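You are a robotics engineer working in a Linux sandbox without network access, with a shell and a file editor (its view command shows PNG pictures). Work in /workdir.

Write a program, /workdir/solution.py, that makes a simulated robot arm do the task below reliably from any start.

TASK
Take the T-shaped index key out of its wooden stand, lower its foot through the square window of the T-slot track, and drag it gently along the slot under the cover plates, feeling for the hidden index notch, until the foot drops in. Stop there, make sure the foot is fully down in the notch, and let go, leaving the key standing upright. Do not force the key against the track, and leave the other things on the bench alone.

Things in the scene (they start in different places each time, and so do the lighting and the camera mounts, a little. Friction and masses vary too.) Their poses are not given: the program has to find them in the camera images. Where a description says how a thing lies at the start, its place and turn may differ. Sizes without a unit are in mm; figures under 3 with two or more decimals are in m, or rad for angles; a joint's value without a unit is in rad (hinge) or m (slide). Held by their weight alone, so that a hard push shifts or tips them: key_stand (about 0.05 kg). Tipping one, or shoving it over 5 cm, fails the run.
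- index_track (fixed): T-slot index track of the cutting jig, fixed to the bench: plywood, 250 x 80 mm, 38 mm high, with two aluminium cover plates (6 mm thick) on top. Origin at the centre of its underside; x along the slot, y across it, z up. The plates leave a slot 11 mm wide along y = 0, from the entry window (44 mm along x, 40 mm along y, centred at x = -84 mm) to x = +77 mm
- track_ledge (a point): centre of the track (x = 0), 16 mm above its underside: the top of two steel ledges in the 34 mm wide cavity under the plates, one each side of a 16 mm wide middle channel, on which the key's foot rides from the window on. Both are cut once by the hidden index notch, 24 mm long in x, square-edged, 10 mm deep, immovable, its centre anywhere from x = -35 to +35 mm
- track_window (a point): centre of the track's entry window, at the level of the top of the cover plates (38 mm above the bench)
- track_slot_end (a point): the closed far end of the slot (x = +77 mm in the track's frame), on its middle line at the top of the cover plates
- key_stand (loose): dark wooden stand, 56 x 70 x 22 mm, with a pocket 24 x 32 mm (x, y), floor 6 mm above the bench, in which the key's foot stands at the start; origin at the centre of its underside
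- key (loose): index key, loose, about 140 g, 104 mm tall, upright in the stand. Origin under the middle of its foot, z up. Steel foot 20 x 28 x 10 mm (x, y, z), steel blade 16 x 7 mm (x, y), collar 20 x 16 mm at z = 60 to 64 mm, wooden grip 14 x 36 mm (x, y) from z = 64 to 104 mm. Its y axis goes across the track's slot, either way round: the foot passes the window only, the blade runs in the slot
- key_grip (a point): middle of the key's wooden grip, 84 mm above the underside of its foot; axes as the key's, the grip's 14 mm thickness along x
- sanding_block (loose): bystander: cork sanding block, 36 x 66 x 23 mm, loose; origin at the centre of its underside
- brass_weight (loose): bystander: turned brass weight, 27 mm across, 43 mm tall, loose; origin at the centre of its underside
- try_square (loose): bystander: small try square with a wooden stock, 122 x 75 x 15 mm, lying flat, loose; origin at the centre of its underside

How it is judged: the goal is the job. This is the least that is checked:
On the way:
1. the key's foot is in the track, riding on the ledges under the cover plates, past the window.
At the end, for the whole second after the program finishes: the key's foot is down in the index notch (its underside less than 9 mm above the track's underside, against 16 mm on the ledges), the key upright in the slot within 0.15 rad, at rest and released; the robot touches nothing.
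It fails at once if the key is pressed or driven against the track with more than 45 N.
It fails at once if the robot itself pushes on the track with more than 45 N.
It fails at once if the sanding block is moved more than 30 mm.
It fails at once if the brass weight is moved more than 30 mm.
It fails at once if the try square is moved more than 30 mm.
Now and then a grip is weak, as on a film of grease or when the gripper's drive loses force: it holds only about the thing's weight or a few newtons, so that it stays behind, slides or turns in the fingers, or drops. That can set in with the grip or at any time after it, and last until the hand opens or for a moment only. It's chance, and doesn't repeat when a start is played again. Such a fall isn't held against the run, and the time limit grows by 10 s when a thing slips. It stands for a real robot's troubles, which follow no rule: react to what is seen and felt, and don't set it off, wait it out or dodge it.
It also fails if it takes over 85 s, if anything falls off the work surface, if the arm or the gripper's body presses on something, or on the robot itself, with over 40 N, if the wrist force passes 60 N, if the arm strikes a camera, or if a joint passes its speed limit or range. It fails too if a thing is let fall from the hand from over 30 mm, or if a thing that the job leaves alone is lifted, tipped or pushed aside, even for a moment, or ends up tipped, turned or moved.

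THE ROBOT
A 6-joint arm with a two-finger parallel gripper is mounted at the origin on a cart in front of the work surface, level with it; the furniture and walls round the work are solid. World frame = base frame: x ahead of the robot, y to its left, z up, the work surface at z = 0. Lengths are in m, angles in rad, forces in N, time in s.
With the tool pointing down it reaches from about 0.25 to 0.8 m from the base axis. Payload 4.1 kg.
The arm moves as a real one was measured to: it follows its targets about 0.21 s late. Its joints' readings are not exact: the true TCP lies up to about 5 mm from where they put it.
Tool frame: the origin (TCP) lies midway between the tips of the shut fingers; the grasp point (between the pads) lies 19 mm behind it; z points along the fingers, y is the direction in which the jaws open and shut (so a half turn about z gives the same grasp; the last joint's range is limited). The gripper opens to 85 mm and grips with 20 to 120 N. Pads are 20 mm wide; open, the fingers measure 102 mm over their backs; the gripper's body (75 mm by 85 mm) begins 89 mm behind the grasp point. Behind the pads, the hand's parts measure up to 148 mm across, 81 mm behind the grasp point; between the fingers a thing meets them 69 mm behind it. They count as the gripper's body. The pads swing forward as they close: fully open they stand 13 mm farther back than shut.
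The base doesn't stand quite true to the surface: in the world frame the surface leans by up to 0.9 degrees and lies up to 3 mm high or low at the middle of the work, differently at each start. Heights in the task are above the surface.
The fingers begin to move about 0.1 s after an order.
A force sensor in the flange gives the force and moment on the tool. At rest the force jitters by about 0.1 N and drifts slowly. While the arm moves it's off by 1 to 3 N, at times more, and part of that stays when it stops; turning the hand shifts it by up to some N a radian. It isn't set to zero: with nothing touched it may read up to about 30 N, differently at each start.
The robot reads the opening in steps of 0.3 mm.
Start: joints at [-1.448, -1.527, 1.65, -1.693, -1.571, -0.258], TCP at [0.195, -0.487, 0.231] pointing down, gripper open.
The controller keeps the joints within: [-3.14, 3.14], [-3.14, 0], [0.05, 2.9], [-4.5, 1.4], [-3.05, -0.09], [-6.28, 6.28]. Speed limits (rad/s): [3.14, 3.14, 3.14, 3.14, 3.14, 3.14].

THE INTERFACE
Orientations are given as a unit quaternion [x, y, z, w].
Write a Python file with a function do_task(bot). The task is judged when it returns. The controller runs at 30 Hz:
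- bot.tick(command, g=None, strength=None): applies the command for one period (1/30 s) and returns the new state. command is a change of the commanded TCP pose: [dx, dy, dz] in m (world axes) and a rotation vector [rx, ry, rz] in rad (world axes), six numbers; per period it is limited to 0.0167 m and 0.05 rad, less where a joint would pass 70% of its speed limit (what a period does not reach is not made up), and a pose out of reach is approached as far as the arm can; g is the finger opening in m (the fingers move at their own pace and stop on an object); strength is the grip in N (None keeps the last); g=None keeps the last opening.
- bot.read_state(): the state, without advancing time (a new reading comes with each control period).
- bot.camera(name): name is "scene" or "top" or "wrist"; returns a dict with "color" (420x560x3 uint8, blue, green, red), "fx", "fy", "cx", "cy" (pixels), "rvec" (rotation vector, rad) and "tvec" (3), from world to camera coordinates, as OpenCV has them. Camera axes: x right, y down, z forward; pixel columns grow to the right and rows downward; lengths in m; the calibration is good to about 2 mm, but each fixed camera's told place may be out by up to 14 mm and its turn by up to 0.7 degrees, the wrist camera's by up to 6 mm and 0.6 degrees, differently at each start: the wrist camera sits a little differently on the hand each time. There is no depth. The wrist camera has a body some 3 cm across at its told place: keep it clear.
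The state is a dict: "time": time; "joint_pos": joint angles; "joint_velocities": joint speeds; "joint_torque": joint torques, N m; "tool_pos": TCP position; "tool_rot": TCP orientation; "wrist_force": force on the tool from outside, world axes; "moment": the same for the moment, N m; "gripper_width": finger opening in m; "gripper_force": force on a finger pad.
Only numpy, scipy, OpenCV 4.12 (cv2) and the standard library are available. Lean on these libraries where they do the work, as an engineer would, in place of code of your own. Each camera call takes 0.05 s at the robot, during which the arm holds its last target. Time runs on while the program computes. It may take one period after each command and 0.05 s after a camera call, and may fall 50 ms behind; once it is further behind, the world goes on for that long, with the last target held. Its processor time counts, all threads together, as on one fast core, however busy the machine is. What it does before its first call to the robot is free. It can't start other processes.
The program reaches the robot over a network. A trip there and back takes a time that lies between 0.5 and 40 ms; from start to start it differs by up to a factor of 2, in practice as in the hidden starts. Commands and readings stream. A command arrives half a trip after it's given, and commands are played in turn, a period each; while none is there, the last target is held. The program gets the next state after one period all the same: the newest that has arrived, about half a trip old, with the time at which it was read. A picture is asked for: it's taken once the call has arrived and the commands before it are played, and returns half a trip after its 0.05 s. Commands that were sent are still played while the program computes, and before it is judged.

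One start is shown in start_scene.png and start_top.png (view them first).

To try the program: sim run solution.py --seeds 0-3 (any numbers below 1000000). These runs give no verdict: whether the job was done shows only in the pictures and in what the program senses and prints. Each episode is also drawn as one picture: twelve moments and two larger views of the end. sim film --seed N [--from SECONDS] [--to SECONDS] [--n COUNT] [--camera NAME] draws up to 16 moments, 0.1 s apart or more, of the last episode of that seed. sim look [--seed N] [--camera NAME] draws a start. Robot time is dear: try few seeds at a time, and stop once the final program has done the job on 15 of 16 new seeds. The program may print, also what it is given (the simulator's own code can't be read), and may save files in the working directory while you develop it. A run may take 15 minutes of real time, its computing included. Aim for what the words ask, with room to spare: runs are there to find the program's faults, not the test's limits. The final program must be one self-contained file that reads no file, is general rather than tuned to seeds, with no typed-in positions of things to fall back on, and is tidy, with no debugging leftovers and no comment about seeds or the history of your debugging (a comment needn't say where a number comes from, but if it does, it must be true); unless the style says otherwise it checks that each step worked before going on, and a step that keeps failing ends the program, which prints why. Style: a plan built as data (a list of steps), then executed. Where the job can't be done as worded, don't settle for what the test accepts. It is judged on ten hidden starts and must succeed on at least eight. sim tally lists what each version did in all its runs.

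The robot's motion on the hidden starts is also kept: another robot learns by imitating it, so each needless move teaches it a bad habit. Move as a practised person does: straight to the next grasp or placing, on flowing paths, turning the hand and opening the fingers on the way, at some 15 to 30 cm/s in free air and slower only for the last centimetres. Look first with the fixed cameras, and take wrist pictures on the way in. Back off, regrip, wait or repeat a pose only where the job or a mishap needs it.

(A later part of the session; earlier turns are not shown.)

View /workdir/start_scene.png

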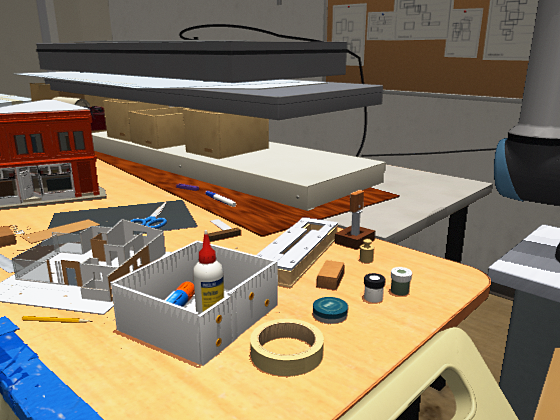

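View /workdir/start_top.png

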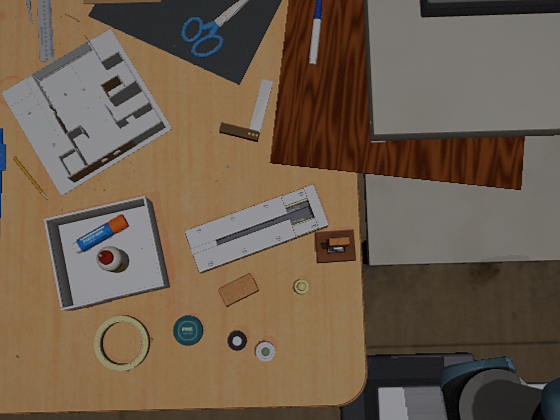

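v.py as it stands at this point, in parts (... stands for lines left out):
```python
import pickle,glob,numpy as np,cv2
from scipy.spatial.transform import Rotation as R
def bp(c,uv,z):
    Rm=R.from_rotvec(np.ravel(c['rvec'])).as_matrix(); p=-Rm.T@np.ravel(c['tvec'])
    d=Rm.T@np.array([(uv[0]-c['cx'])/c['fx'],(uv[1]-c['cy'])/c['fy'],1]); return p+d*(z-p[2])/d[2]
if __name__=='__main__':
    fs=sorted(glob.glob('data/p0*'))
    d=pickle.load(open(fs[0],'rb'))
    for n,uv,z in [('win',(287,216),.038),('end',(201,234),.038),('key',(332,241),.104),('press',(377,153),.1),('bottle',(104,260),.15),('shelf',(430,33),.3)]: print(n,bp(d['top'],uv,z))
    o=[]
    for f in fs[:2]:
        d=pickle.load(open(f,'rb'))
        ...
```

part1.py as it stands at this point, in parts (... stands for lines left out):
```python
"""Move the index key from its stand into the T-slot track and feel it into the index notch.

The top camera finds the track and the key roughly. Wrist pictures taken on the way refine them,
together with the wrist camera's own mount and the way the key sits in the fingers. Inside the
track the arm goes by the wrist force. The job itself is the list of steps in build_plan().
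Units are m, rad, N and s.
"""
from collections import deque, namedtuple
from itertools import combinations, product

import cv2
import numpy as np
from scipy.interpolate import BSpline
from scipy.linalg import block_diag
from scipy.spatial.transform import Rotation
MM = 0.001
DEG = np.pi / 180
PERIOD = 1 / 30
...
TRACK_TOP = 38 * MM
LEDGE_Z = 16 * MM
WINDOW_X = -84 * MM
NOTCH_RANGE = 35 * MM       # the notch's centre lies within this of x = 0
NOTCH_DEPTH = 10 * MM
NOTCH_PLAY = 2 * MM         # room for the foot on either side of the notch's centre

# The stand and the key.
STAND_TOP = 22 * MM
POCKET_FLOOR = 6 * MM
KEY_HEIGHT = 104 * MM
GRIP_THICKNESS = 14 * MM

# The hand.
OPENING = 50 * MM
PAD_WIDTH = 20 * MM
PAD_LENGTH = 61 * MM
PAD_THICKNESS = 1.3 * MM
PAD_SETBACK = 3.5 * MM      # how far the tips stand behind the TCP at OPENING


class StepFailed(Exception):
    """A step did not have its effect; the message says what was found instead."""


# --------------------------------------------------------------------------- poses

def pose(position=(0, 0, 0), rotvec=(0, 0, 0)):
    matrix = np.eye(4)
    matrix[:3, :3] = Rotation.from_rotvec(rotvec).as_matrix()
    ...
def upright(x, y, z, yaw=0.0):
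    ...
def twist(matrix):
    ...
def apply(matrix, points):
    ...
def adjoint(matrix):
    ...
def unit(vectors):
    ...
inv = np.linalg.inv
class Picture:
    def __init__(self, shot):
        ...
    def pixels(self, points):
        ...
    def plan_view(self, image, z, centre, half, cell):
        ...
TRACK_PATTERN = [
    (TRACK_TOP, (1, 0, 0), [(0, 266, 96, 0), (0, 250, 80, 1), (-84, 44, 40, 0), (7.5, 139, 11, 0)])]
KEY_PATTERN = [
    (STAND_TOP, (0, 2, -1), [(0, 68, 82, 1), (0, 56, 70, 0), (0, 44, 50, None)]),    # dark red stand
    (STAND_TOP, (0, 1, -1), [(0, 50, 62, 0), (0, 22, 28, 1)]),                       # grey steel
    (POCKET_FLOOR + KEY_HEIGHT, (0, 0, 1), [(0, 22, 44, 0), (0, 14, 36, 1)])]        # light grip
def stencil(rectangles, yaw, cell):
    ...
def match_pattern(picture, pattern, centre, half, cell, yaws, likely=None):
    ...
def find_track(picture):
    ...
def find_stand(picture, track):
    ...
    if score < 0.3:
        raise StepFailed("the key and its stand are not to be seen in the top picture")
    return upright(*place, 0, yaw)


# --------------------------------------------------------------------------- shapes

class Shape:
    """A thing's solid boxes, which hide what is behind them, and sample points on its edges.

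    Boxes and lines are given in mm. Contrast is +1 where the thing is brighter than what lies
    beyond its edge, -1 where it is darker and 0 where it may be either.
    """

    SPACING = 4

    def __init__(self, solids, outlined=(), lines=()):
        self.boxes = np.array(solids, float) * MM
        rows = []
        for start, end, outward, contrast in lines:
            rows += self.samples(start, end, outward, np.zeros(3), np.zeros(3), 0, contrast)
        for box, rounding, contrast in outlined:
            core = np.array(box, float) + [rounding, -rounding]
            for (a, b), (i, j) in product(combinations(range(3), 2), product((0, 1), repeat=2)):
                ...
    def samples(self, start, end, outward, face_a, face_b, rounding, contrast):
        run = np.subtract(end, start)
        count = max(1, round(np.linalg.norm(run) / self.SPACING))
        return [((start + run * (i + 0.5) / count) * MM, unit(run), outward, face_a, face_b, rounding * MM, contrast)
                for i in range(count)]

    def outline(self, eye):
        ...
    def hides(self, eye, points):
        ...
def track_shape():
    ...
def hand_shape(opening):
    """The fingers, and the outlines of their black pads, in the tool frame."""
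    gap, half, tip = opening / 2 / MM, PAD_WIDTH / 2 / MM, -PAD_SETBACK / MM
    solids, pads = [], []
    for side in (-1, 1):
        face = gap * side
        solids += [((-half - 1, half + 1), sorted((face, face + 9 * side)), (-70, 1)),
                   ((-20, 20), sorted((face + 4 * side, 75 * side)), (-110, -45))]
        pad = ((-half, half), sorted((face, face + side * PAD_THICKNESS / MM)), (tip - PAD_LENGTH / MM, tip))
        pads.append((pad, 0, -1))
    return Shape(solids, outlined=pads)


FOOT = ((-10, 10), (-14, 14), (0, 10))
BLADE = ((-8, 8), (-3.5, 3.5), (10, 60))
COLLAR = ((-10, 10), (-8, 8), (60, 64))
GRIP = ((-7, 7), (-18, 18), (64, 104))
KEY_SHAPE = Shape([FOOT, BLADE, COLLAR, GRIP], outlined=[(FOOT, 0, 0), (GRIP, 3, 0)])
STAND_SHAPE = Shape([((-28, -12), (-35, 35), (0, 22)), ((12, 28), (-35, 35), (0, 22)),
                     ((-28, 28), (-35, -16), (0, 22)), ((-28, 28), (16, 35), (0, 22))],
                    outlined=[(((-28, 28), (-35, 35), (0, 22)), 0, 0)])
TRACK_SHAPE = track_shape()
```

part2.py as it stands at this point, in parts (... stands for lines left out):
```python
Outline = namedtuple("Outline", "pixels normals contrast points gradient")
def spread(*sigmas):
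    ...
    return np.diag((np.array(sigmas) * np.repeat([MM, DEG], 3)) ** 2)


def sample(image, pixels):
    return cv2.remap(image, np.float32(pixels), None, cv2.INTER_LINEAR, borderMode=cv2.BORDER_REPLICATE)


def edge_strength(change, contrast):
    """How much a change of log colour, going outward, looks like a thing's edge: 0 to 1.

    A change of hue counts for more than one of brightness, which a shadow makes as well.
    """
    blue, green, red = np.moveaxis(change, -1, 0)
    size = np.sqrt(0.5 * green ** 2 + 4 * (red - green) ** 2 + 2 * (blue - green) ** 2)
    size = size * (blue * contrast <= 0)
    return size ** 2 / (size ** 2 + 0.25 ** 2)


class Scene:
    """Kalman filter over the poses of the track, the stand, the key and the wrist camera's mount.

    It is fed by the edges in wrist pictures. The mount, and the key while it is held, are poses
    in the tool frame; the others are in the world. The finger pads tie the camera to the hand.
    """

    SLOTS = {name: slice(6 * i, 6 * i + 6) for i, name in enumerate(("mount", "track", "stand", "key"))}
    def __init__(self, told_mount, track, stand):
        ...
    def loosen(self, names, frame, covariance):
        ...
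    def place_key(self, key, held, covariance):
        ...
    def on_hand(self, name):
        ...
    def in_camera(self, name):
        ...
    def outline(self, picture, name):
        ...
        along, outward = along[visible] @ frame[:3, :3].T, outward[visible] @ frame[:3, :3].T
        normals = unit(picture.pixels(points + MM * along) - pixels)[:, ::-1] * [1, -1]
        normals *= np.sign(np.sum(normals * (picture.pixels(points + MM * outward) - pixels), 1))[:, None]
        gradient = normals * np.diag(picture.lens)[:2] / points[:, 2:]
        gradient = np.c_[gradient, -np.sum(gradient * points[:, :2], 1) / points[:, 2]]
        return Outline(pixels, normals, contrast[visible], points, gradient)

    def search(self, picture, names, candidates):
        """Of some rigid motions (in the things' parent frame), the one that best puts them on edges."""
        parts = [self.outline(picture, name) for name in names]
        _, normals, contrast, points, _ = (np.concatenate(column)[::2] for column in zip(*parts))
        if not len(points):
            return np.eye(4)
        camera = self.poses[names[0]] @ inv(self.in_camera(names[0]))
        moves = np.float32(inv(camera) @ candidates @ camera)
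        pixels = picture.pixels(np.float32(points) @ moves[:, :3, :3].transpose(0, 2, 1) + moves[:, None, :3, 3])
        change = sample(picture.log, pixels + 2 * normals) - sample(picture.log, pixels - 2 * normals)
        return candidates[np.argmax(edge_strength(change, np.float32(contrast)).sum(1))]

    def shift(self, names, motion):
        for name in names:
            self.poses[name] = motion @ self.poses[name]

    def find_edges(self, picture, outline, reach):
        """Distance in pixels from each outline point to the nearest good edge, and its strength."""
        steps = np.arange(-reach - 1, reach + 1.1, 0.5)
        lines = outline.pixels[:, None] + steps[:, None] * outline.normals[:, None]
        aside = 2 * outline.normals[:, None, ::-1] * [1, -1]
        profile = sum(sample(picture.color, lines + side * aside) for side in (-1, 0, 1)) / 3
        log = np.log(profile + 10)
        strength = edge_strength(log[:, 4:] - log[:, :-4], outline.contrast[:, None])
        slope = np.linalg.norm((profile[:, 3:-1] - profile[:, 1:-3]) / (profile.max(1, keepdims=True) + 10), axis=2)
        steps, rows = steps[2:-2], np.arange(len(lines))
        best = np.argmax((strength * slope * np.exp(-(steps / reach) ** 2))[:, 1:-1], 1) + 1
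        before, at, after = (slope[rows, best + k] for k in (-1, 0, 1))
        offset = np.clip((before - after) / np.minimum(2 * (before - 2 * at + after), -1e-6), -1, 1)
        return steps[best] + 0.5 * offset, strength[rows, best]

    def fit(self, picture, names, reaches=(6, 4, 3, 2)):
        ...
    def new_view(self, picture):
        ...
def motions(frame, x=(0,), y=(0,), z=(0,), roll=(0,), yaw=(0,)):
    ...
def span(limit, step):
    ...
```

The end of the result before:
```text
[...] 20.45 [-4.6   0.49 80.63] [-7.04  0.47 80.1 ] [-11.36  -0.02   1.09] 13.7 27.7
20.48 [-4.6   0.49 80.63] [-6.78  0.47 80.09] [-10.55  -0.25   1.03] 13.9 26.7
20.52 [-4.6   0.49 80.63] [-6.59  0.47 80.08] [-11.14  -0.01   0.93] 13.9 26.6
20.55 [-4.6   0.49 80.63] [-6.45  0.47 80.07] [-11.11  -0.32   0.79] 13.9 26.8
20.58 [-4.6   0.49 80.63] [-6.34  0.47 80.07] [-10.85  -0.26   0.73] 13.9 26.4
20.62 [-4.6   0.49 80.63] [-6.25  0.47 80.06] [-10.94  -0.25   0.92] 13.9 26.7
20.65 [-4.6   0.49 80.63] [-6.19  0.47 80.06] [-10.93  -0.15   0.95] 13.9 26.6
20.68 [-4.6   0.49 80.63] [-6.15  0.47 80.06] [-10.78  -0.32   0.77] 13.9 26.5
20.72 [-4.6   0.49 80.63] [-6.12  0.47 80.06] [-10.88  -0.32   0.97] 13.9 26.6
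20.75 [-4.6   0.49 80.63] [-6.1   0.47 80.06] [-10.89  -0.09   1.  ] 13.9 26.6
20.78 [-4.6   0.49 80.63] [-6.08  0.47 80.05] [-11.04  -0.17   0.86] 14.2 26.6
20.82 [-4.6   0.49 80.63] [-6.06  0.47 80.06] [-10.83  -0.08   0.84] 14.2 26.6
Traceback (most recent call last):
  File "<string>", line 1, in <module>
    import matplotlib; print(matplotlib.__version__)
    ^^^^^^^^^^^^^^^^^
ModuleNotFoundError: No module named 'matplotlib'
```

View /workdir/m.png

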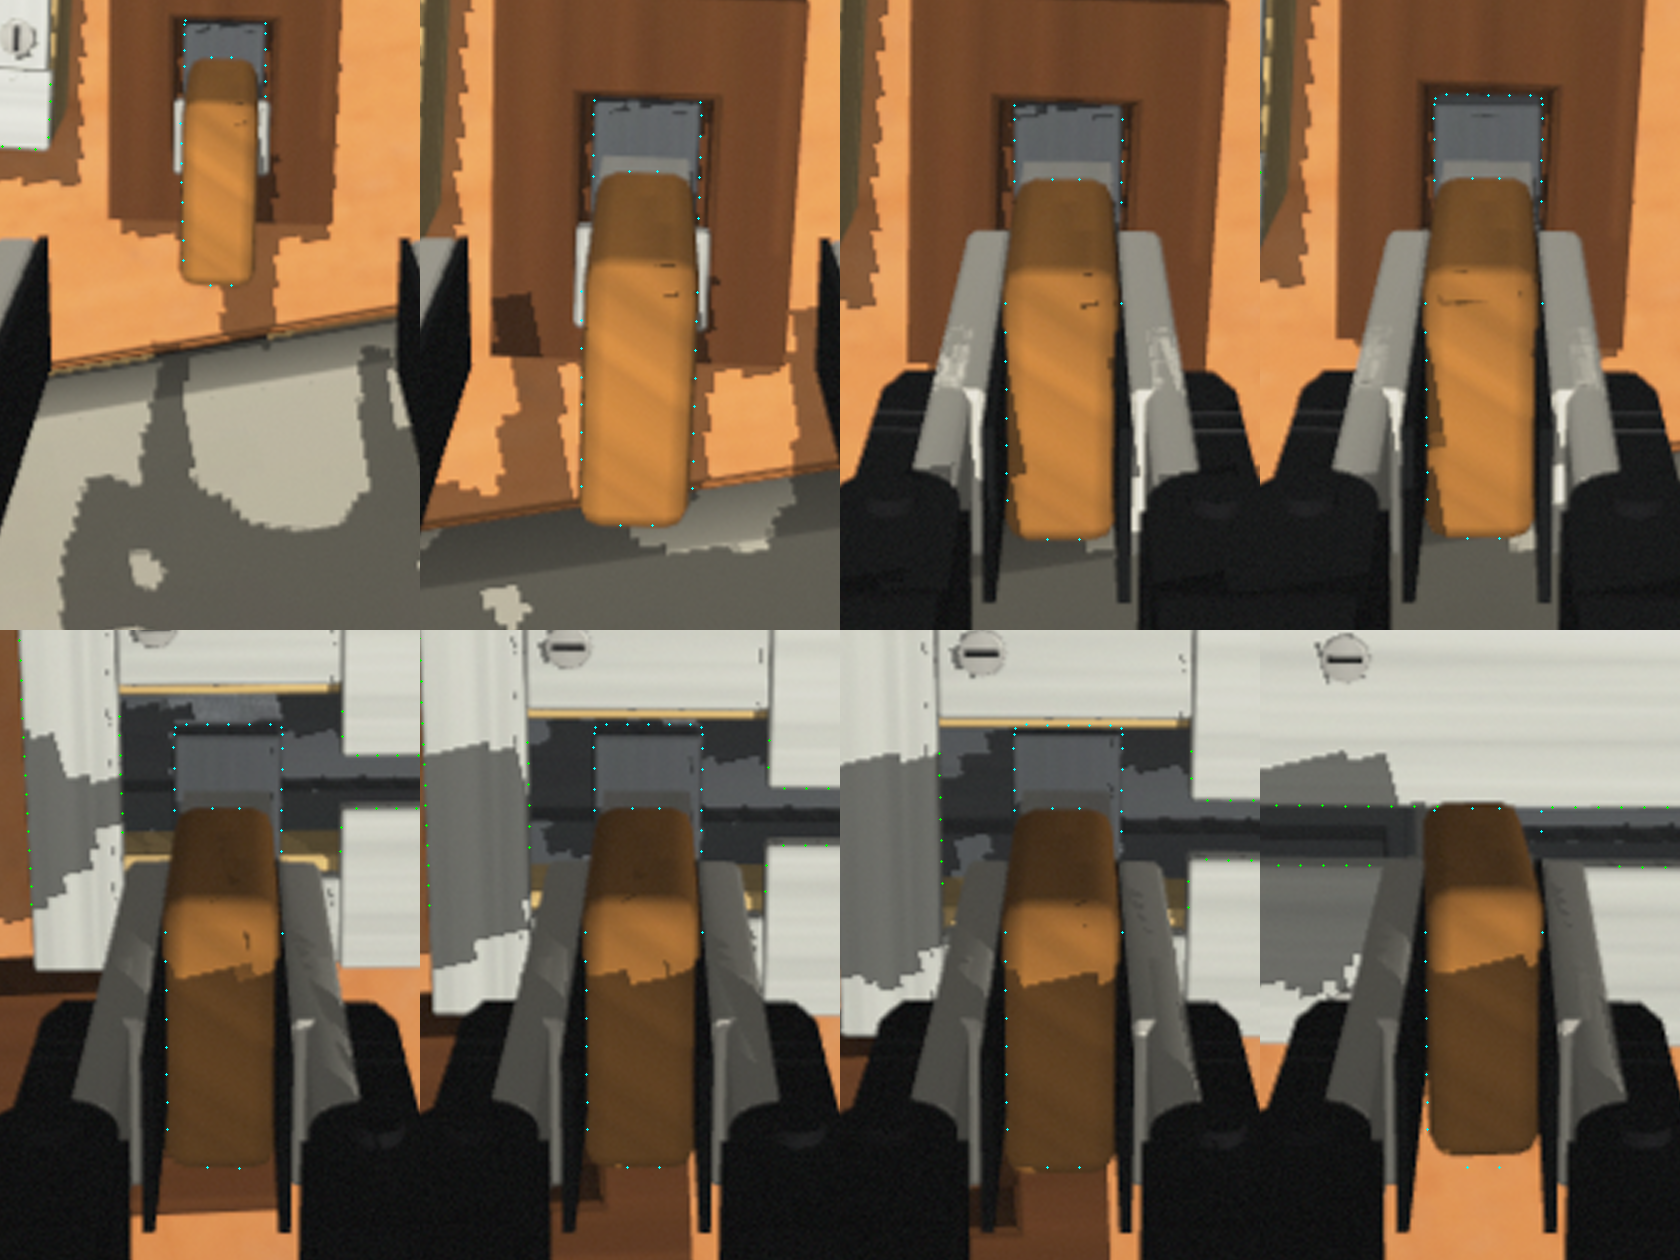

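```bash
cd /workdir; cat > t6.py <<'E'
exec(open('t2.py').read().split("if __name__")[0])
import sys
for f in sys.argv[1:]:
    D=pickle.load(open(f,'rb'));print(f)
    _,i0,T,zero,K=[n for n in D['notes'] if n[0]=='drag'][0]
    cmd=D['s0']['tool_pos']+np.cumsum([l[0][:3] for l in D['log']],0)
    g0=[i for i,l in enumerate(D['log']) if l[1]==0][0]
    for i in list(range(g0,g0+70,3))+list(range(i0-44,i0,3)):
        s=D['log'][i][2];print(round(s['time'],2),apply(inv(T),cmd[i])/MM,apply(inv(T),s['tool_pos'])/MM,(s['wrist_force']-zero)@T[:3,:3],round(s['gripper_width']/MM,1),round(s['gripper_force'],1))
E
python3 t6.py data/r_5_18622.pkl | head -26; sim run dev.py --seeds 2-3 | tee out.txt; python3 t6.py $(grep -o 'data/r.*pkl' out.txt)
```

```text
data/r_5_18622.pkl
5.55 [-110.62  -80.18   72.1 ] [-110.64  -80.14   73.5 ] [2.23 0.38 1.33] 50.1 0.0
5.65 [-110.62  -80.18   72.1 ] [-110.64  -80.16   72.65] [2.68 0.2  1.25] 49.6 0.0
5.75 [-110.62  -80.18   72.1 ] [-110.63  -80.17   72.32] [ 2.08 -0.02  1.61] 35.4 0.0
5.85 [-110.62  -80.18   72.1 ] [-110.62  -80.17   72.19] [2.06 0.1  1.84] 20.4 0.0
5.95 [-110.62  -80.18   72.1 ] [-110.53  -80.36   72.38] [2.5  0.76 4.59] 11.5 60.8
6.05 [-110.62  -80.18   72.1 ] [-110.52  -80.36   72.38] [2.46 0.81 5.28] 11.5 60.8
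6.15 [-110.62  -80.18   72.1 ] [-110.52  -80.33   72.37] [2.71 0.69 5.37] 11.5 61.0
6.33 [-110.62  -80.18   73.77] [-110.56  -80.29   72.25] [ 2.62 -0.16  3.28] 12.9 26.6
6.43 [-110.59  -80.18   80.43] [-110.66  -80.1    72.44] [ 2.6   0.   -0.16] 12.9 26.3
6.53 [-110.53  -80.18   92.1 ] [-110.72  -79.98   74.81] [ 2.14 -0.76 -0.75] 12.9 26.9
6.63 [-110.46  -80.17  107.1 ] [-110.69  -79.99   81.03] [ 1.96  0.59 -1.16] 12.9 26.6
6.82 [-109.93  -78.69  120.67] [-110.41  -80.32   99.08] [ 3.19 -1.27  0.11] 12.9 26.6
6.92 [-108.2   -73.36  126.09] [-110.34  -79.86  107.85] [ 2.12 -0.39 -0.11] 12.9 26.6
7.02 [-106.38  -67.72  128.79] [-109.57  -77.8   116.68] [ 1.92 -0.91 -0.02] 12.9 26.6
7.12 [-104.55  -62.01  130.43] [-108.26  -73.75  122.87] [ 2.89 -1.01  0.19] 12.9 26.6
7.22 [-102.71  -56.28  131.49] [-106.66  -68.69  126.76] [ 2.36 -0.05 -0.38] 12.9 26.6
7.32 [-100.87  -50.54  132.14] [-104.92  -63.22  129.17] [ 1.26  1.22 -0.7 ] 12.9 26.6
7.42 [-99.03 -44.8  132.52] [-103.13  -57.58  130.66] [ 1.36 -0.5  -0.47] 12.9 26.6
7.52 [-97.2  -39.06 132.68] [-101.3   -51.89  131.58] [ 1.72 -0.86 -0.85] 12.9 26.6
7.62 [-95.36 -33.32 132.62] [-99.49 -46.14 132.1 ] [ 0.58 -0.3   0.41] 12.9 26.6
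7.72 [-93.52 -27.58 132.3 ] [-97.64 -40.42 132.38] [ 1.15 -0.29 -1.36] 12.9 26.6
7.82 [-91.69 -21.84 131.61] [-95.81 -34.68 132.38] [0.77 0.9  0.02] 12.9 26.6
7.92 [-89.86 -16.12 130.43] [-93.97 -28.94 132.09] [ 0.46 -0.2  -0.38] 12.9 26.6
8.02 [-88.04 -10.43 128.47] [-92.14 -23.22 131.44] [ 0.56 -0.39  0.3 ] 12.9 26.6
10.84 [-84.22   0.32  83.69] [-84.29   0.4   84.24] [-0.4  -0.33 -0.69] 12.9 26.6
seed 2: ran (21.51 s, 0.36 s of it while the program computed)
  peaks (forces smoothed over 0.04 s; joint_speed as a share of its limit): {'wrist_N': 20.21, 'joint_speed': 0.31}
  printed:
    3.83 {'hand': 1.0, 'track': 1.0, 'stand': 0.99, 'key': 0.67} [423.69 379.24  -6.35   0.05  -0.06  75.79] [474.46 252.16  -0.52   0.06  -0.01 -10.  ]
    4.34 {'hand': 1.0, 'track': 1.0, 'stand': 0.99, 'key': 0.87} [422.52 378.61  -6.75   0.11  -0.04  75.77] [473.27 251.43  -1.01   0.09   0.05  -9.8 ]
    5.42 {'hand': 1.0, 'track': 0.99, 'stand': 0.97, 'key': 0.72} [422.42 378.68  -6.02   0.16  -0.09  75.75] [472.96 251.42  -0.39   0.15   0.06 -10.38]
    0.011524 60.75899558350045 [-1.19 -3.85 -0.82 -0.05 -0.21 -0.19]
    6.16 {'hand': 1.0, 'track': 0.99, 'stand': 1.0, 'key': 0.61} [422.43 378.71  -5.86   0.17  -0.14  75.74] [ 0.34 -0.01  0.06 -0.04 -0.12 -0.01]
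    6.61 {'hand': 1.0, 'track': 1.0, 'stand': 1.0, 'key': 0.61} [422.41 378.66  -5.66   0.19  -0.17  75.73] [ 0.29 -0.04  0.2  -0.07 -0.21 -0.05]
    8.56 {'hand': 1.0, 'track': 1.0, 'stand': 1.0, 'key': 0.56} [423.13 378.7   -5.58   0.2   -0.19  75.71] [ 0.24 -0.04  0.19 -0.06 -0.31 -0.03]
    9.51 {'hand': 1.0, 'track': 0.97, 'stand': 1.0, 'key': 0.62} [423.16 378.72  -5.53   0.2   -0.2   75.69] [ 0.23 -0.04  0.22 -0.06 -0.3  -0.02]
    touch 0.01500000000000003 [-1.9  -1.75 13.08]
    11.75 {'hand': 1.0, 'track': 0.98, 'stand': 1.0, 'key': 0.55} [423.04 378.68  -5.55   0.2   -0.21  75.68] [ 0.2  -0.05  0.31 -0.06 -0.25  0.01]
    stop -0.00599999999999982 [-12.89   0.33   0.64]
    20.12 {'hand': 1.0, 'track': 0.97, 'stand': 1.0, 'key': 0.28} [423.24 378.74  -6.01   0.17  -0.22  75.63] [ 0.16 -0.06  0.43 -0.06 -0.24  0.04]
    data/r_5_18687.pkl
seed 3: ran (25.07 s, 0.51 s of it while the program computed)
  peaks (forces smoothed over 0.04 s; joint_speed as a share of its limit): {'wrist_N': 19.58, 'joint_speed': 0.35}
  printed:
    3.92 {'hand': 1.0, 'track': 1.0, 'stand': 1.0, 'key': 0.78} [480.09 349.09  -7.54  -0.22  -0.48 106.89] [440.92 223.71  -2.27   0.16  -0.45  16.42]
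    4.47 {'hand': 0.99, 'track': 0.94, 'stand': 0.97, 'key': 1.0} [479.93 349.22  -7.8   -0.33  -0.41 106.81] [440.59 223.7   -2.32   0.06  -0.49  16.37]
    5.53 {'hand': 0.99, 'track': 0.88, 'stand': 0.99, 'key': 1.0} [479.83 349.28  -7.51  -0.44  -0.36 106.78] [440.48 223.69  -1.81  -0.02  -0.55  16.18]
    0.011524 60.88263362646103 [-1.54  0.53  3.53  0.21  0.25  0.16]
    6.27 {'hand': 0.99, 'track': 0.89, 'stand': 1.0, 'key': 0.66} [479.86 349.22  -7.56  -0.48  -0.33 106.76] [ 0.08 -0.01 -0.06 -0.05  0.1   0.06]
    6.72 {'hand': 0.99, 'track': 0.82, 'stand': 1.0, 'key': 0.74} [479.91 349.25  -7.58  -0.51  -0.31 106.74] [ 0.11 -0.02 -0.13 -0.06  0.08  0.09]
    8.7 {'hand': 0.99, 'track': 0.91, 'stand': 1.0, 'key': 0.29} [479.72 349.35  -7.63  -0.47  -0.33 106.77] [ 0.1  -0.03 -0.14 -0.07  0.07  0.13]
    9.65 {'hand': 0.99, 'track': 0.87, 'stand': 1.0, 'key': 0.27} [479.64 349.29  -7.7   -0.48  -0.32 106.78] [ 0.11 -0.04 -0.15 -0.07  0.07  0.17]
    touch 0.01500000000000003 [-2.53 -0.31 11.88]
    11.89 {'hand': 0.99, 'track': 0.88, 'stand': 1.0, 'key': 0.28} [479.47 349.29  -7.73  -0.48  -0.31 106.79] [ 0.13 -0.05 -0.14 -0.08  0.09  0.2 ]
    stop 0.028000000000000226 [-12.76  -0.02   1.5 ]
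    23.68 {'hand': 0.99, 'track': 0.71, 'stand': 1.0, 'key': 0.59} [479.55 349.07  -8.2   -0.49  -0.28 106.82] [ 0.13 -0.06 -0.16 -0.08  0.09  0.22]
    data/r_66_18688.pkl
seed 2 drawn, picture: /workdir/pics/film_7_2.png
seed 3 drawn, picture: /workdir/pics/film_7_3.png
2 run
data/r_5_18687.pkl
5.53 [-110.62  -80.19   72.1 ] [-110.63  -80.15   73.5 ] [2.44 0.94 1.13] 50.1 0.0
5.62 [-110.62  -80.19   72.1 ] [-110.63  -80.17   72.65] [2.47 0.31 1.49] 49.6 0.0
5.72 [-110.62  -80.19   72.1 ] [-110.62  -80.18   72.31] [2.45 0.09 1.71] 35.4 0.0
5.83 [-110.62  -80.19   72.1 ] [-110.62  -80.18   72.18] [2.3  0.13 1.94] 20.4 0.0
5.92 [-110.62  -80.19   72.1 ] [-110.51  -80.36   72.38] [2.34 0.98 4.75] 11.5 60.7
6.03 [-110.62  -80.19   72.1 ] [-110.51  -80.36   72.37] [2.63 0.58 5.22] 11.5 60.8
6.12 [-110.62  -80.19   72.1 ] [-110.51  -80.37   72.38] [2.59 0.54 5.18] 11.5 60.8
6.31 [-110.61  -80.19   73.77] [-110.51  -80.37   72.38] [2.66 0.88 5.13] 11.5 60.8
6.41 [-110.58  -80.18   80.43] [-110.63  -80.16   72.52] [ 2.55  0.48 -0.47] 11.5 60.3
6.51 [-110.52  -80.18   92.1 ] [-110.71  -79.99   74.82] [ 1.83  0.69 -0.76] 11.5 60.3
6.61 [-110.45  -80.17  107.1 ] [-110.68  -80.     81.04] [ 2.37  0.48 -2.23] 11.5 60.3
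6.79 [-109.91  -78.68  120.67] [-110.4   -80.32   99.07] [ 2.96 -0.96 -1.03] 11.5 60.3
6.89 [-108.16  -73.37  126.05] [-110.32  -79.85  107.85] [ 2.5  -0.92  0.15] 11.5 60.3
6.99 [-106.32  -67.73  128.72] [-109.55  -77.8   116.66] [ 1.71 -0.72  0.22] 11.5 60.3
7.09 [-104.47  -62.04  130.33] [-108.22  -73.75  122.84] [ 1.95 -0.11 -0.14] 11.5 60.3
7.19 [-102.62  -56.32  131.34] [-106.6   -68.71  126.7 ] [ 2.34 -0.01 -0.11] 11.5 60.3
7.29 [-100.76  -50.6   131.96] [-104.86  -63.25  129.06] [1.13 0.13 0.05] 11.5 60.3
7.39 [-98.91 -44.87 132.3 ] [-103.04  -57.62  130.53] [ 2.07  0.33 -1.07] 11.5 60.3
7.49 [-97.05 -39.14 132.43] [-101.2   -51.94  131.41] [ 1.86  0.16 -0.28] 11.5 60.3
7.59 [-95.2  -33.41 132.33] [-99.37 -46.19 131.88] [ 1.44 -0.8   0.56] 11.5 60.3
7.69 [-93.34 -27.69 131.97] [-97.51 -40.5  132.13] [ 0.76  0.3  -1.21] 11.5 60.3
7.79 [-91.49 -21.97 131.25] [-95.65 -34.77 132.09] [ 1.77  0.77 -1.13] 11.5 60.3
7.89 [-89.64 -16.26 130.02] [-93.79 -29.05 131.77] [-0.07  0.13 -0.13] 11.5 60.3
7.99 [-87.81 -10.58 128.02] [-91.94 -23.34 131.08] [1.09 0.86 0.06] 11.5 60.3
10.32 [-83.96   0.11  84.61] [-84.02   0.19  85.17] [ 0.06 -0.24 -1.04] 11.5 60.3
10.42 [-83.96   0.11  84.31] [-84.02   0.2   84.86] [-0.01  0.07 -0.57] 11.5 60.3
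10.52 [-83.96   0.11  84.01] [-84.01   0.19  84.57] [-0.07 -0.05 -0.93] 11.5 60.3
10.62 [-83.96   0.11  83.71] [-84.02   0.19  84.27] [-0.24 -0.03 -0.76] 11.5 60.3
10.72 [-83.96   0.11  83.41] [-84.01   0.2   83.97] [ 0.43 -0.38 -0.76] 11.5 60.3
10.82 [-83.96   0.11  83.11] [-84.02   0.19  83.66] [-0.24 -0.48 -0.65] 11.5 60.3
10.92 [-83.96   0.11  82.81] [-84.02   0.19  83.37] [-0.41 -0.34 -0.58] 11.5 60.3
11.02 [-83.96   0.11  82.51] [-84.02   0.2   83.07] [-0.59 -0.32 -0.61] 11.5 60.3
11.12 [-83.96   0.11  82.21] [-84.02   0.2   82.76] [-0.37 -0.17  0.07] 11.5 60.3
11.22 [-83.96   0.11  81.91] [-83.92   0.04  82.69] [-0.71  0.37  4.98] 11.5 60.8
11.32 [-83.96   0.11  81.81] [-83.82  -0.1   82.63] [-1.35  0.84  9.04] 11.5 61.3
11.42 [-83.96   0.11  81.81] [-83.73  -0.22  82.6 ] [-1.59  1.04 11.51] 11.5 61.5
11.52 [-83.96   0.11  81.81] [-83.69  -0.28  82.58] [-2.    1.24 12.42] 11.5 61.7
11.62 [-83.96   0.11  81.81] [-83.67  -0.31  82.58] [-1.87  1.43 12.78] 11.5 61.7
11.72 [-83.96   0.11  81.81] [-83.67  -0.31  82.57] [-2.1   1.39 13.14] 11.5 61.7
data/r_66_18688.pkl
5.63 [-109.2    73.5    72.68] [-109.21   73.54   74.1 ] [-1.97 -0.06  0.92] 50.1 0.0
5.73 [-109.2    73.5    72.68] [-109.21   73.52   73.24] [-1.8  -0.15  1.78] 49.6 0.0
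5.83 [-109.2    73.5    72.68] [-109.2    73.51   72.9 ] [-2.1  -0.49  1.37] 35.4 0.0
5.93 [-109.2    73.5    72.68] [-109.2    73.51   72.76] [-1.71 -0.49  1.29] 20.4 0.0
6.03 [-109.2    73.5    72.68] [-109.22   73.32   72.93] [-1.36  0.34  4.29] 11.5 60.9
6.13 [-109.2    73.5    72.68] [-109.22   73.32   72.93] [-1.26  0.29  4.93] 11.5 60.9
6.23 [-109.2    73.5    72.68] [-109.21   73.31   72.92] [-1.4   0.49  4.91] 11.5 60.9
6.42 [-109.21   73.49   74.35] [-109.22   73.31   72.92] [-1.32  0.36  4.8 ] 11.5 60.9
6.52 [-109.23   73.43   81.01] [-109.2    73.54   73.08] [-1.25  0.25 -0.71] 11.5 60.3
6.62 [-109.26   73.34   92.68] [-109.19   73.72   75.41] [-0.99 -0.47 -0.13] 11.5 60.3
6.72 [-109.31   73.22  107.68] [-109.22   73.65   81.62] [-1.06  0.37 -1.33] 11.5 60.3
6.9 [-108.89   71.78  121.2 ] [-109.29   73.11   99.63] [-1.36  0.35 -1.22] 11.5 60.3
7.0 [-107.29   67.05  126.53] [-109.21   72.94  108.41] [-2.07  0.74 -0.12] 11.5 60.3
7.1 [-105.58   62.05  129.18] [-108.58   70.81  117.19] [-2.02  0.47 -0.8 ] 11.5 60.3
7.2 [-103.86   57.01  130.8 ] [-107.38   67.23  123.33] [-1.81  0.33 -0.22] 11.5 60.3
7.3 [-102.12   51.96  131.83] [-105.89   62.88  127.11] [-1.27  1.23 -1.44] 11.5 60.3
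7.4 [-100.38   46.9   132.47] [-104.25   58.13  129.54] [-0.91  1.06 -1.08] 11.5 60.3
7.5 [-98.64  41.84 132.84] [-102.56   53.21  131.02] [-1.71 -0.33 -0.45] 11.5 60.3
7.6 [-96.9   36.78 132.99] [-100.83   48.22  131.93] [-1.25  1.07 -0.04] 11.5 60.3
7.7 [-95.16  31.73 132.95] [-99.1   43.18 132.45] [-1.33  1.07 -0.5 ] 11.5 60.3
7.8 [-93.42  26.67 132.66] [-97.36  38.13 132.71] [-2.18  1.49 -0.27] 11.5 60.3
7.9 [-91.67  21.62 132.05] [-95.62  33.08 132.71] [-1.11  1.71  0.58] 11.5 60.3
8.0 [-89.94  16.57 131.01] [-93.88  28.02 132.47] [-0.21  1.56 -0.62] 11.5 60.3
8.1 [-88.21  11.54 129.33] [-92.14  22.94 131.91] [-0.57  0.52 -0.53] 11.5 60.3
10.46 [-84.01  -0.25  84.97] [-84.01  -0.13  85.5 ] [ 0.31  0.66 -0.19] 11.5 60.3
10.56 [-84.01  -0.25  84.67] [-84.01  -0.13  85.2 ] [ 0.67  0.17 -0.26] 11.5 60.3
10.66 [-84.01  -0.25  84.37] [-84.01  -0.13  84.89] [ 0.36  0.17 -0.32] 11.5 60.3
10.76 [-84.01  -0.25  84.07] [-84.    -0.13  84.6 ] [ 0.35  0.12 -0.69] 11.5 60.3
10.86 [-84.01  -0.25  83.77] [-84.    -0.13  84.3 ] [ 0.35 -0.1  -0.34] 11.5 60.3
10.96 [-84.01  -0.25  83.47] [-84.    -0.13  84.  ] [ 0.52  0.24 -0.13] 11.5 60.3
11.06 [-84.01  -0.25  83.17] [-84.01  -0.13  83.7 ] [ 0.49  0.23 -0.03] 11.5 60.3
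11.16 [-84.01  -0.25  82.87] [-84.01  -0.12  83.39] [ 0.3  -0.09 -0.4 ] 11.5 60.3
11.26 [-84.01  -0.25  82.57] [-84.    -0.23  83.23] [0.19 0.5  2.7 ] 11.5 60.7
11.36 [-84.01  -0.25  82.27] [-84.01  -0.39  83.16] [0.29 0.99 5.5 ] 11.5 61.0
11.46 [-84.01  -0.25  82.17] [-84.02  -0.55  83.12] [0.11 1.67 8.47] 11.5 61.4
11.56 [-84.01  -0.25  82.17] [-84.02  -0.67  83.08] [ 0.23  2.06 10.44] 11.5 61.6
11.66 [-84.01  -0.25  82.17] [-84.02  -0.74  83.06] [ 0.35  2.24 11.64] 11.5 61.7
11.76 [-84.01  -0.25  82.17] [-84.02  -0.77  83.05] [ 0.33  2.39 11.71] 11.5 61.7
11.86 [-84.01  -0.25  82.17] [-84.02  -0.77  83.06] [ 0.2   2.37 11.82] 11.5 61.7
```

```bash
cd /workdir; python3 - <<'E'
s=open('part1.py').read()
s=s.replace("from collections import deque, namedtuple","from collections import Counter, deque, namedtuple")
s=s.replace('''class Shape:
    """A thing's solid boxes, which hide what is behind them, and sample points on its edges.

    Boxes and lines are given in mm. Contrast is +1 where the thing is brighter than what lies
    beyond its edge, -1 where it is darker and 0 where it may be either.
    """

    SPACING = 4

    def __init__(self, solids, outlined=(), lines=()):
''','''# What a thing looks like just inside an edge: brighter or darker than beyond it, or of a hue.
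BRIGHT, DARK, BROWN, GREY = range(4)


class Shape:
    """A thing's solid boxes, which hide what is behind them, and sample points on its edges.

    Outlined boxes come with their rounding and look, lines with their outward direction and look.
    All are given in mm.
    """

    def __init__(self, solids, outlined=(), lines=(), spacing=4):
        self.spacing = spacing
''').replace("self.SPACING","self.spacing").replace("contrasts","looks").replace("contrast","look")
s=s.replace(", 0), 1),\n                  ((",", 0), BRIGHT),\n                  ((").replace(", 0), 1),\n              ((",", 0), BRIGHT),\n              ((").replace(", 0), 1)]",", 0), BRIGHT)]")
s=s.replace("(pad, 0, -1)","(pad, 0, DARK)").replace("outlined=[(FOOT, 0, 0), (GRIP, 3, 0)])","outlined=[(FOOT, 0, GREY), (GRIP, 3, BROWN)], spacing=2)").replace("(0, 22)), 0, 0)])","(0, 22)), 0, BROWN)])")
s=s.replace('''GRIP_THICKNESS = 14 * MM
''','''GRIP_THICKNESS = 14 * MM
HOLD_HEIGHT = 67.5 * MM     # fingertips above the foot's underside: on the grip, close to the collar
''')
s=s.replace('''

class StepFailed''','''GRIP_STRENGTH = 30.0

# Feeling along the track.
PRESS = 6.0                 # the foot is held on the ledges with this force
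TOUCH = 3.5                 # an upward force that means contact
SNAG = 6.0                  # a force along the slot that means the key is up against something
BUMP = 9.0                  # a jump in the force that means a collision in free air
STIFFNESS = 15 / MM         # of the arm, pressing down
SIDE_STIFFNESS = 3 / MM     # of the arm and the fingers, at the foot along the slot
YIELD = 0.15 * MM           # speed per newton of force error


class StepFailed''',1)
open('part1.py','w').write(s)

s=open('part2.py').read()
a=s.index('def edge_strength');b=s.index('class Scene')
s=s[:a]+'''def edge_strength(inside, outside, look):
    """How much the log colours on the two sides of an edge are like a thing's edge: 0 to 1.

    A change of hue counts for more than one of brightness, which a shadow makes as well.
    """
    blue, green, red = np.moveaxis(outside - inside, -1, 0)
    size = 0.5 * green ** 2 + 4 * (red - green) ** 2 + 2 * (blue - green) ** 2
    warmth = inside[..., 2] - inside[..., 0]
    fits = np.choose(look, [blue < 0, blue > 0, warmth > 0.3, warmth < 0.45])
    return fits * size / (size + 0.25 ** 2)


'''+s[b:]
s=s.replace("contrast","look").replace("edge_strength(log[:, 4:] - log[:, :-4], ","edge_strength(log[:, :-4], log[:, 4:], ")
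a=s.index('    def search');b=s.index('    def shift')
s=s[:a]+'''    def scores(self, picture, names, candidates, stride=1):
        """How well the things' outlines lie on edges after each of some motions in their parent frame."""
        parts = [self.outline(picture, name) for name in names]
        _, normals, look, points, _ = (np.concatenate(column)[::stride] for column in zip(*parts))
        if not len(points):
            return np.zeros(len(candidates))
        camera = self.poses[names[0]] @ inv(self.in_camera(names[0]))
        moves = np.float32(inv(camera) @ candidates @ camera)
        pixels = picture.pixels(np.float32(points) @ moves[:, :3, :3].transpose(0, 2, 1) + moves[:, None, :3, 3])
        inside, outside = (sample(picture.log, pixels + side * 1.5 * normals) for side in (-1, 1))
        return edge_strength(inside, outside, look).mean(1)

    def snap(self, picture, names, candidates, stride=1):
        """Move the things by the best of the candidate motions; returns its score."""
        scores = self.scores(picture, names, candidates, stride)
        for name in names:
            self.poses[name] = candidates[np.argmax(scores)] @ self.poses[name]
        return scores.max()

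'''+s[s.index('    def find_edges'):]
open('part2.py','w').write(s)
E
grep -n "BRIGHT" part1.py | wc -l
cat > exp2.py <<'E'
U=np.repeat([MM,DEG],3)
def do_task(bot):
    arm=Arm(bot);top=Picture(bot.camera('top'));M=inv(arm.tool)@Picture(bot.camera('wrist')).pose
    T=find_track(top);S=find_stand(top,T)
    if (inv(S)@T)[1,3]<0: S=S@upright(0,0,0,np.pi)
    sc=Scene(M,T,S);W=('track','stand','key')
    G=upright(0,0,.0675,np.pi/2)@FACE_DOWN
    a=to_vector(arm.target)
    def route():
        g=sc.poses['key']@G;v=to_vector(g,1.5)
        bow=np.r_[v[:2]*.7,.24,0,0,v[5]-.3]
        return [to_pose((a+bow)/2),to_pose(bow),upright(0,0,.14)@g,upright(0,0,.05)@g,g]
    def look(names,first=False):
        pic=Picture(bot.camera('wrist'));sc.new_view(pic)
        if first:
            sc.fit(pic,['hand'],(16,10,6,3))
            sc.snap(pic,W,motions(sc.poses['stand'],span(30,2),span(30,2)),2)
            sc.snap(pic,W[1:],motions(sc.poses['stand'],span(4,1),span(4,1),yaw=span(8,2)),2)
        sc.fit(pic,names);bot.notes.append((len(bot.pics)-1,dict(sc.poses),sc.held,sc.tool))
        print(round(arm.state['time'],2),{k:round(float(v),2) for k,v in sc.seen.items()})
    arm.fingers=(OPENING,30);marks=[.13,.045]
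    for gone,left in arm.glide(route,lambda g,l:min(.3,.04+1.4*l)):
        if marks and left<marks[0]: look(W+('hand',),len(marks)==2);marks.pop(0)
    arm.fingers=(0,30)
    for i in range(20): arm.send()
    print(arm.width,arm.state['gripper_force'],twist(inv(M)@sc.poses['mount'])/U)
    sc.shapes['hand']=hand_shape(.014)
    sc.place_key(inv(G),True,spread(.3,1.5,1.5,1,.2,.5))
    look(W)
    g0=arm.target
    # take the key a known amount higher each time, and look at it in the hand
    for dz in (3,6,12,22):
        arm.fingers=(.03,30)
        for i in range(9): arm.send()
        for _ in arm.glide(lambda:[upright(0,0,dz*MM)@g0],lambda g,l:.1): pass
        arm.fingers=(0,30)
        for i in range(14): arm.send()
        look(('track',))
    arm.tare();z=.022
    while arm.force[2]<38 and z>.012:
        z-=.004*PERIOD;arm.send(upright(0,0,z)@g0)
        if len(bot.log)%5==0: print(round(z/MM,1),arm.force,arm.width,arm.state['gripper_force'])
    arm.send(arm.tool)
    for i in range(14): arm.send()
E
cat part1.py part2.py part3.py exp2.py rec.py > dev.py; sim run dev.py --seeds 4
```

```text
9
seed 4: ran (13.04 s, 0.41 s of it while the program computed)
  peaks (forces smoothed over 0.04 s; joint_speed as a share of its limit): {'wrist_N': 36.64, 'joint_speed': 0.29}
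  printed:
    3.88 {'hand': 0.96, 'track': 0.57, 'stand': 1.0, 'key': 0.85}
    4.48 {'hand': 0.94, 'track': 1.0, 'stand': 1.0, 'key': 0.92}
    0.012596 34.1097960434854 [-0.74  3.05 -3.    0.14  0.04  0.47]
    5.9 {'hand': 0.94, 'track': 1.0, 'stand': 0.98, 'key': 0.94}
    6.88 {'hand': 0.94, 'track': 1.0, 'stand': 0.98, 'key': 0.94}
    7.85 {'hand': 0.94, 'track': 0.98, 'stand': 0.98, 'key': 0.94}
    8.9 {'hand': 0.94, 'track': 0.98, 'stand': 0.98, 'key': 0.94}
    10.01 {'hand': 0.94, 'track': 1.0, 'stand': 0.98, 'key': 0.94}
    21.3 [-0.14  0.17 -0.14] 0.011792 32.03805685043335
    20.7 [-0.67  0.2   0.03] 0.011792 32.03727185726166
    20.0 [-1.5   0.08  6.81] 0.011792 32.64084041118622
    19.3 [-3.92 -0.16 14.81] 0.011792 33.42020094394684
    18.7 [-5.73 -0.25 23.2 ] 0.011792 34.202624559402466
    18.0 [-7.53 -0.76 31.56] 0.011792 35.064804553985596
    data/r_168_18941.pkl
seed 4 drawn, picture: /workdir/pics/film_8_4.png
1 run
```

```bash
cd /workdir; cat > t7.py <<'E'
exec(open('t2.py').read().split("if __name__")[0])
import sys
o=[]
for f in sys.argv[1:]:
  D=pickle.load(open(f,'rb'));print(f)
  for nt in D['notes']:
    if nt[0]=='drag' or not nt[2]:continue
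    j,P,held,tool=nt;pic=Picture(D['pics'][j][2]);sc=Scene(P['mount'],P['track'],P['stand']);sc.poses=dict(P);sc.held=held;sc.tool=tool
    sc.shapes['hand']=hand_shape(.010);K=P['key'];t=time.time()
    C=motions(K@upright(0,0,.08),y=span(3,1),z=np.arange(-32,3,1.),roll=span(10,2))
    s=sc.scores(pic,['key'],C);s0=sc.scores(pic,['key'],np.eye(4)[None])[0];k=np.argmax(s)
    print(len(sc.outline(pic,'key').points),round(s0,2),round(s[k],2),twist(inv(K@upright(0,0,.08))@C[k]@K@upright(0,0,.08))/U,round(time.time()-t,3))
    sc.poses['key']=C[k]@K
    o.append(draw(sc,pic,('key',),(240,170,330,380),3))
o+=[o[0]*0]*(-len(o)%8)
cv2.imwrite('m.png',np.vstack([np.hstack(o[i:i+8]) for i in range(0,len(o),8)]))
E
OPENBLAS_NUM_THREADS=1 python3 t7.py data/r_168_18941.pkl data/r_5_18622.pkl data/r_66*
```

View /workdir/m.png

```text
data/r_168_18941.pkl
36 0.88 0.88 [-0. -0.  0.  0. -0. -0.] 0.017
38 0.75 0.87 [-0. -0. -1. -0. -0.  0.] 0.019
41 0.69 0.86 [-0.  2.  0. -2. -0.  0.] 0.015
51 0.6 0.86 [  0.  -1. -13.   0.  -0.   0.] 0.02
51 0.3 0.85 [ -0.  -1. -23.   0.  -0.   0.] 0.019
data/r_5_18622.pkl
35 0.94 0.94 [ 0.  0.  0. -0.  0. -0.] 0.017
52 0.92 0.92 [ 0. -0. -0. -0. -0. -0.] 0.018
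52 0.54 0.61 [-0. -3. -6.  6.  0. -0.] 0.018
52 0.56 0.63 [-0. -0.  0. -2.  0. -0.] 0.018
52 0.55 0.62 [ 0. -1. -1. -0. -0.  0.] 0.021
18 0.41 0.66 [-0.  2.  2. -4.  0. -0.] 0.013
data/r_66_18688.pkl
35 0.9 0.9 [ 0.  0. -0. -0.  0.  0.] 0.016
51 0.9 0.9 [ 0. -0.  0. -0.  0. -0.] 0.019
51 0.27 0.39 [ 0. -2. -5.  6.  0.  0.] 0.018
51 0.27 0.44 [ 0. -1. -2.  2.  0.  0.] 0.017
51 0.33 0.47 [-0. -1. -1.  0. -0. -0.] 0.017
19 0.62 0.62 [ 0.  1.  2.  0.  0. -0.] 0.01
```

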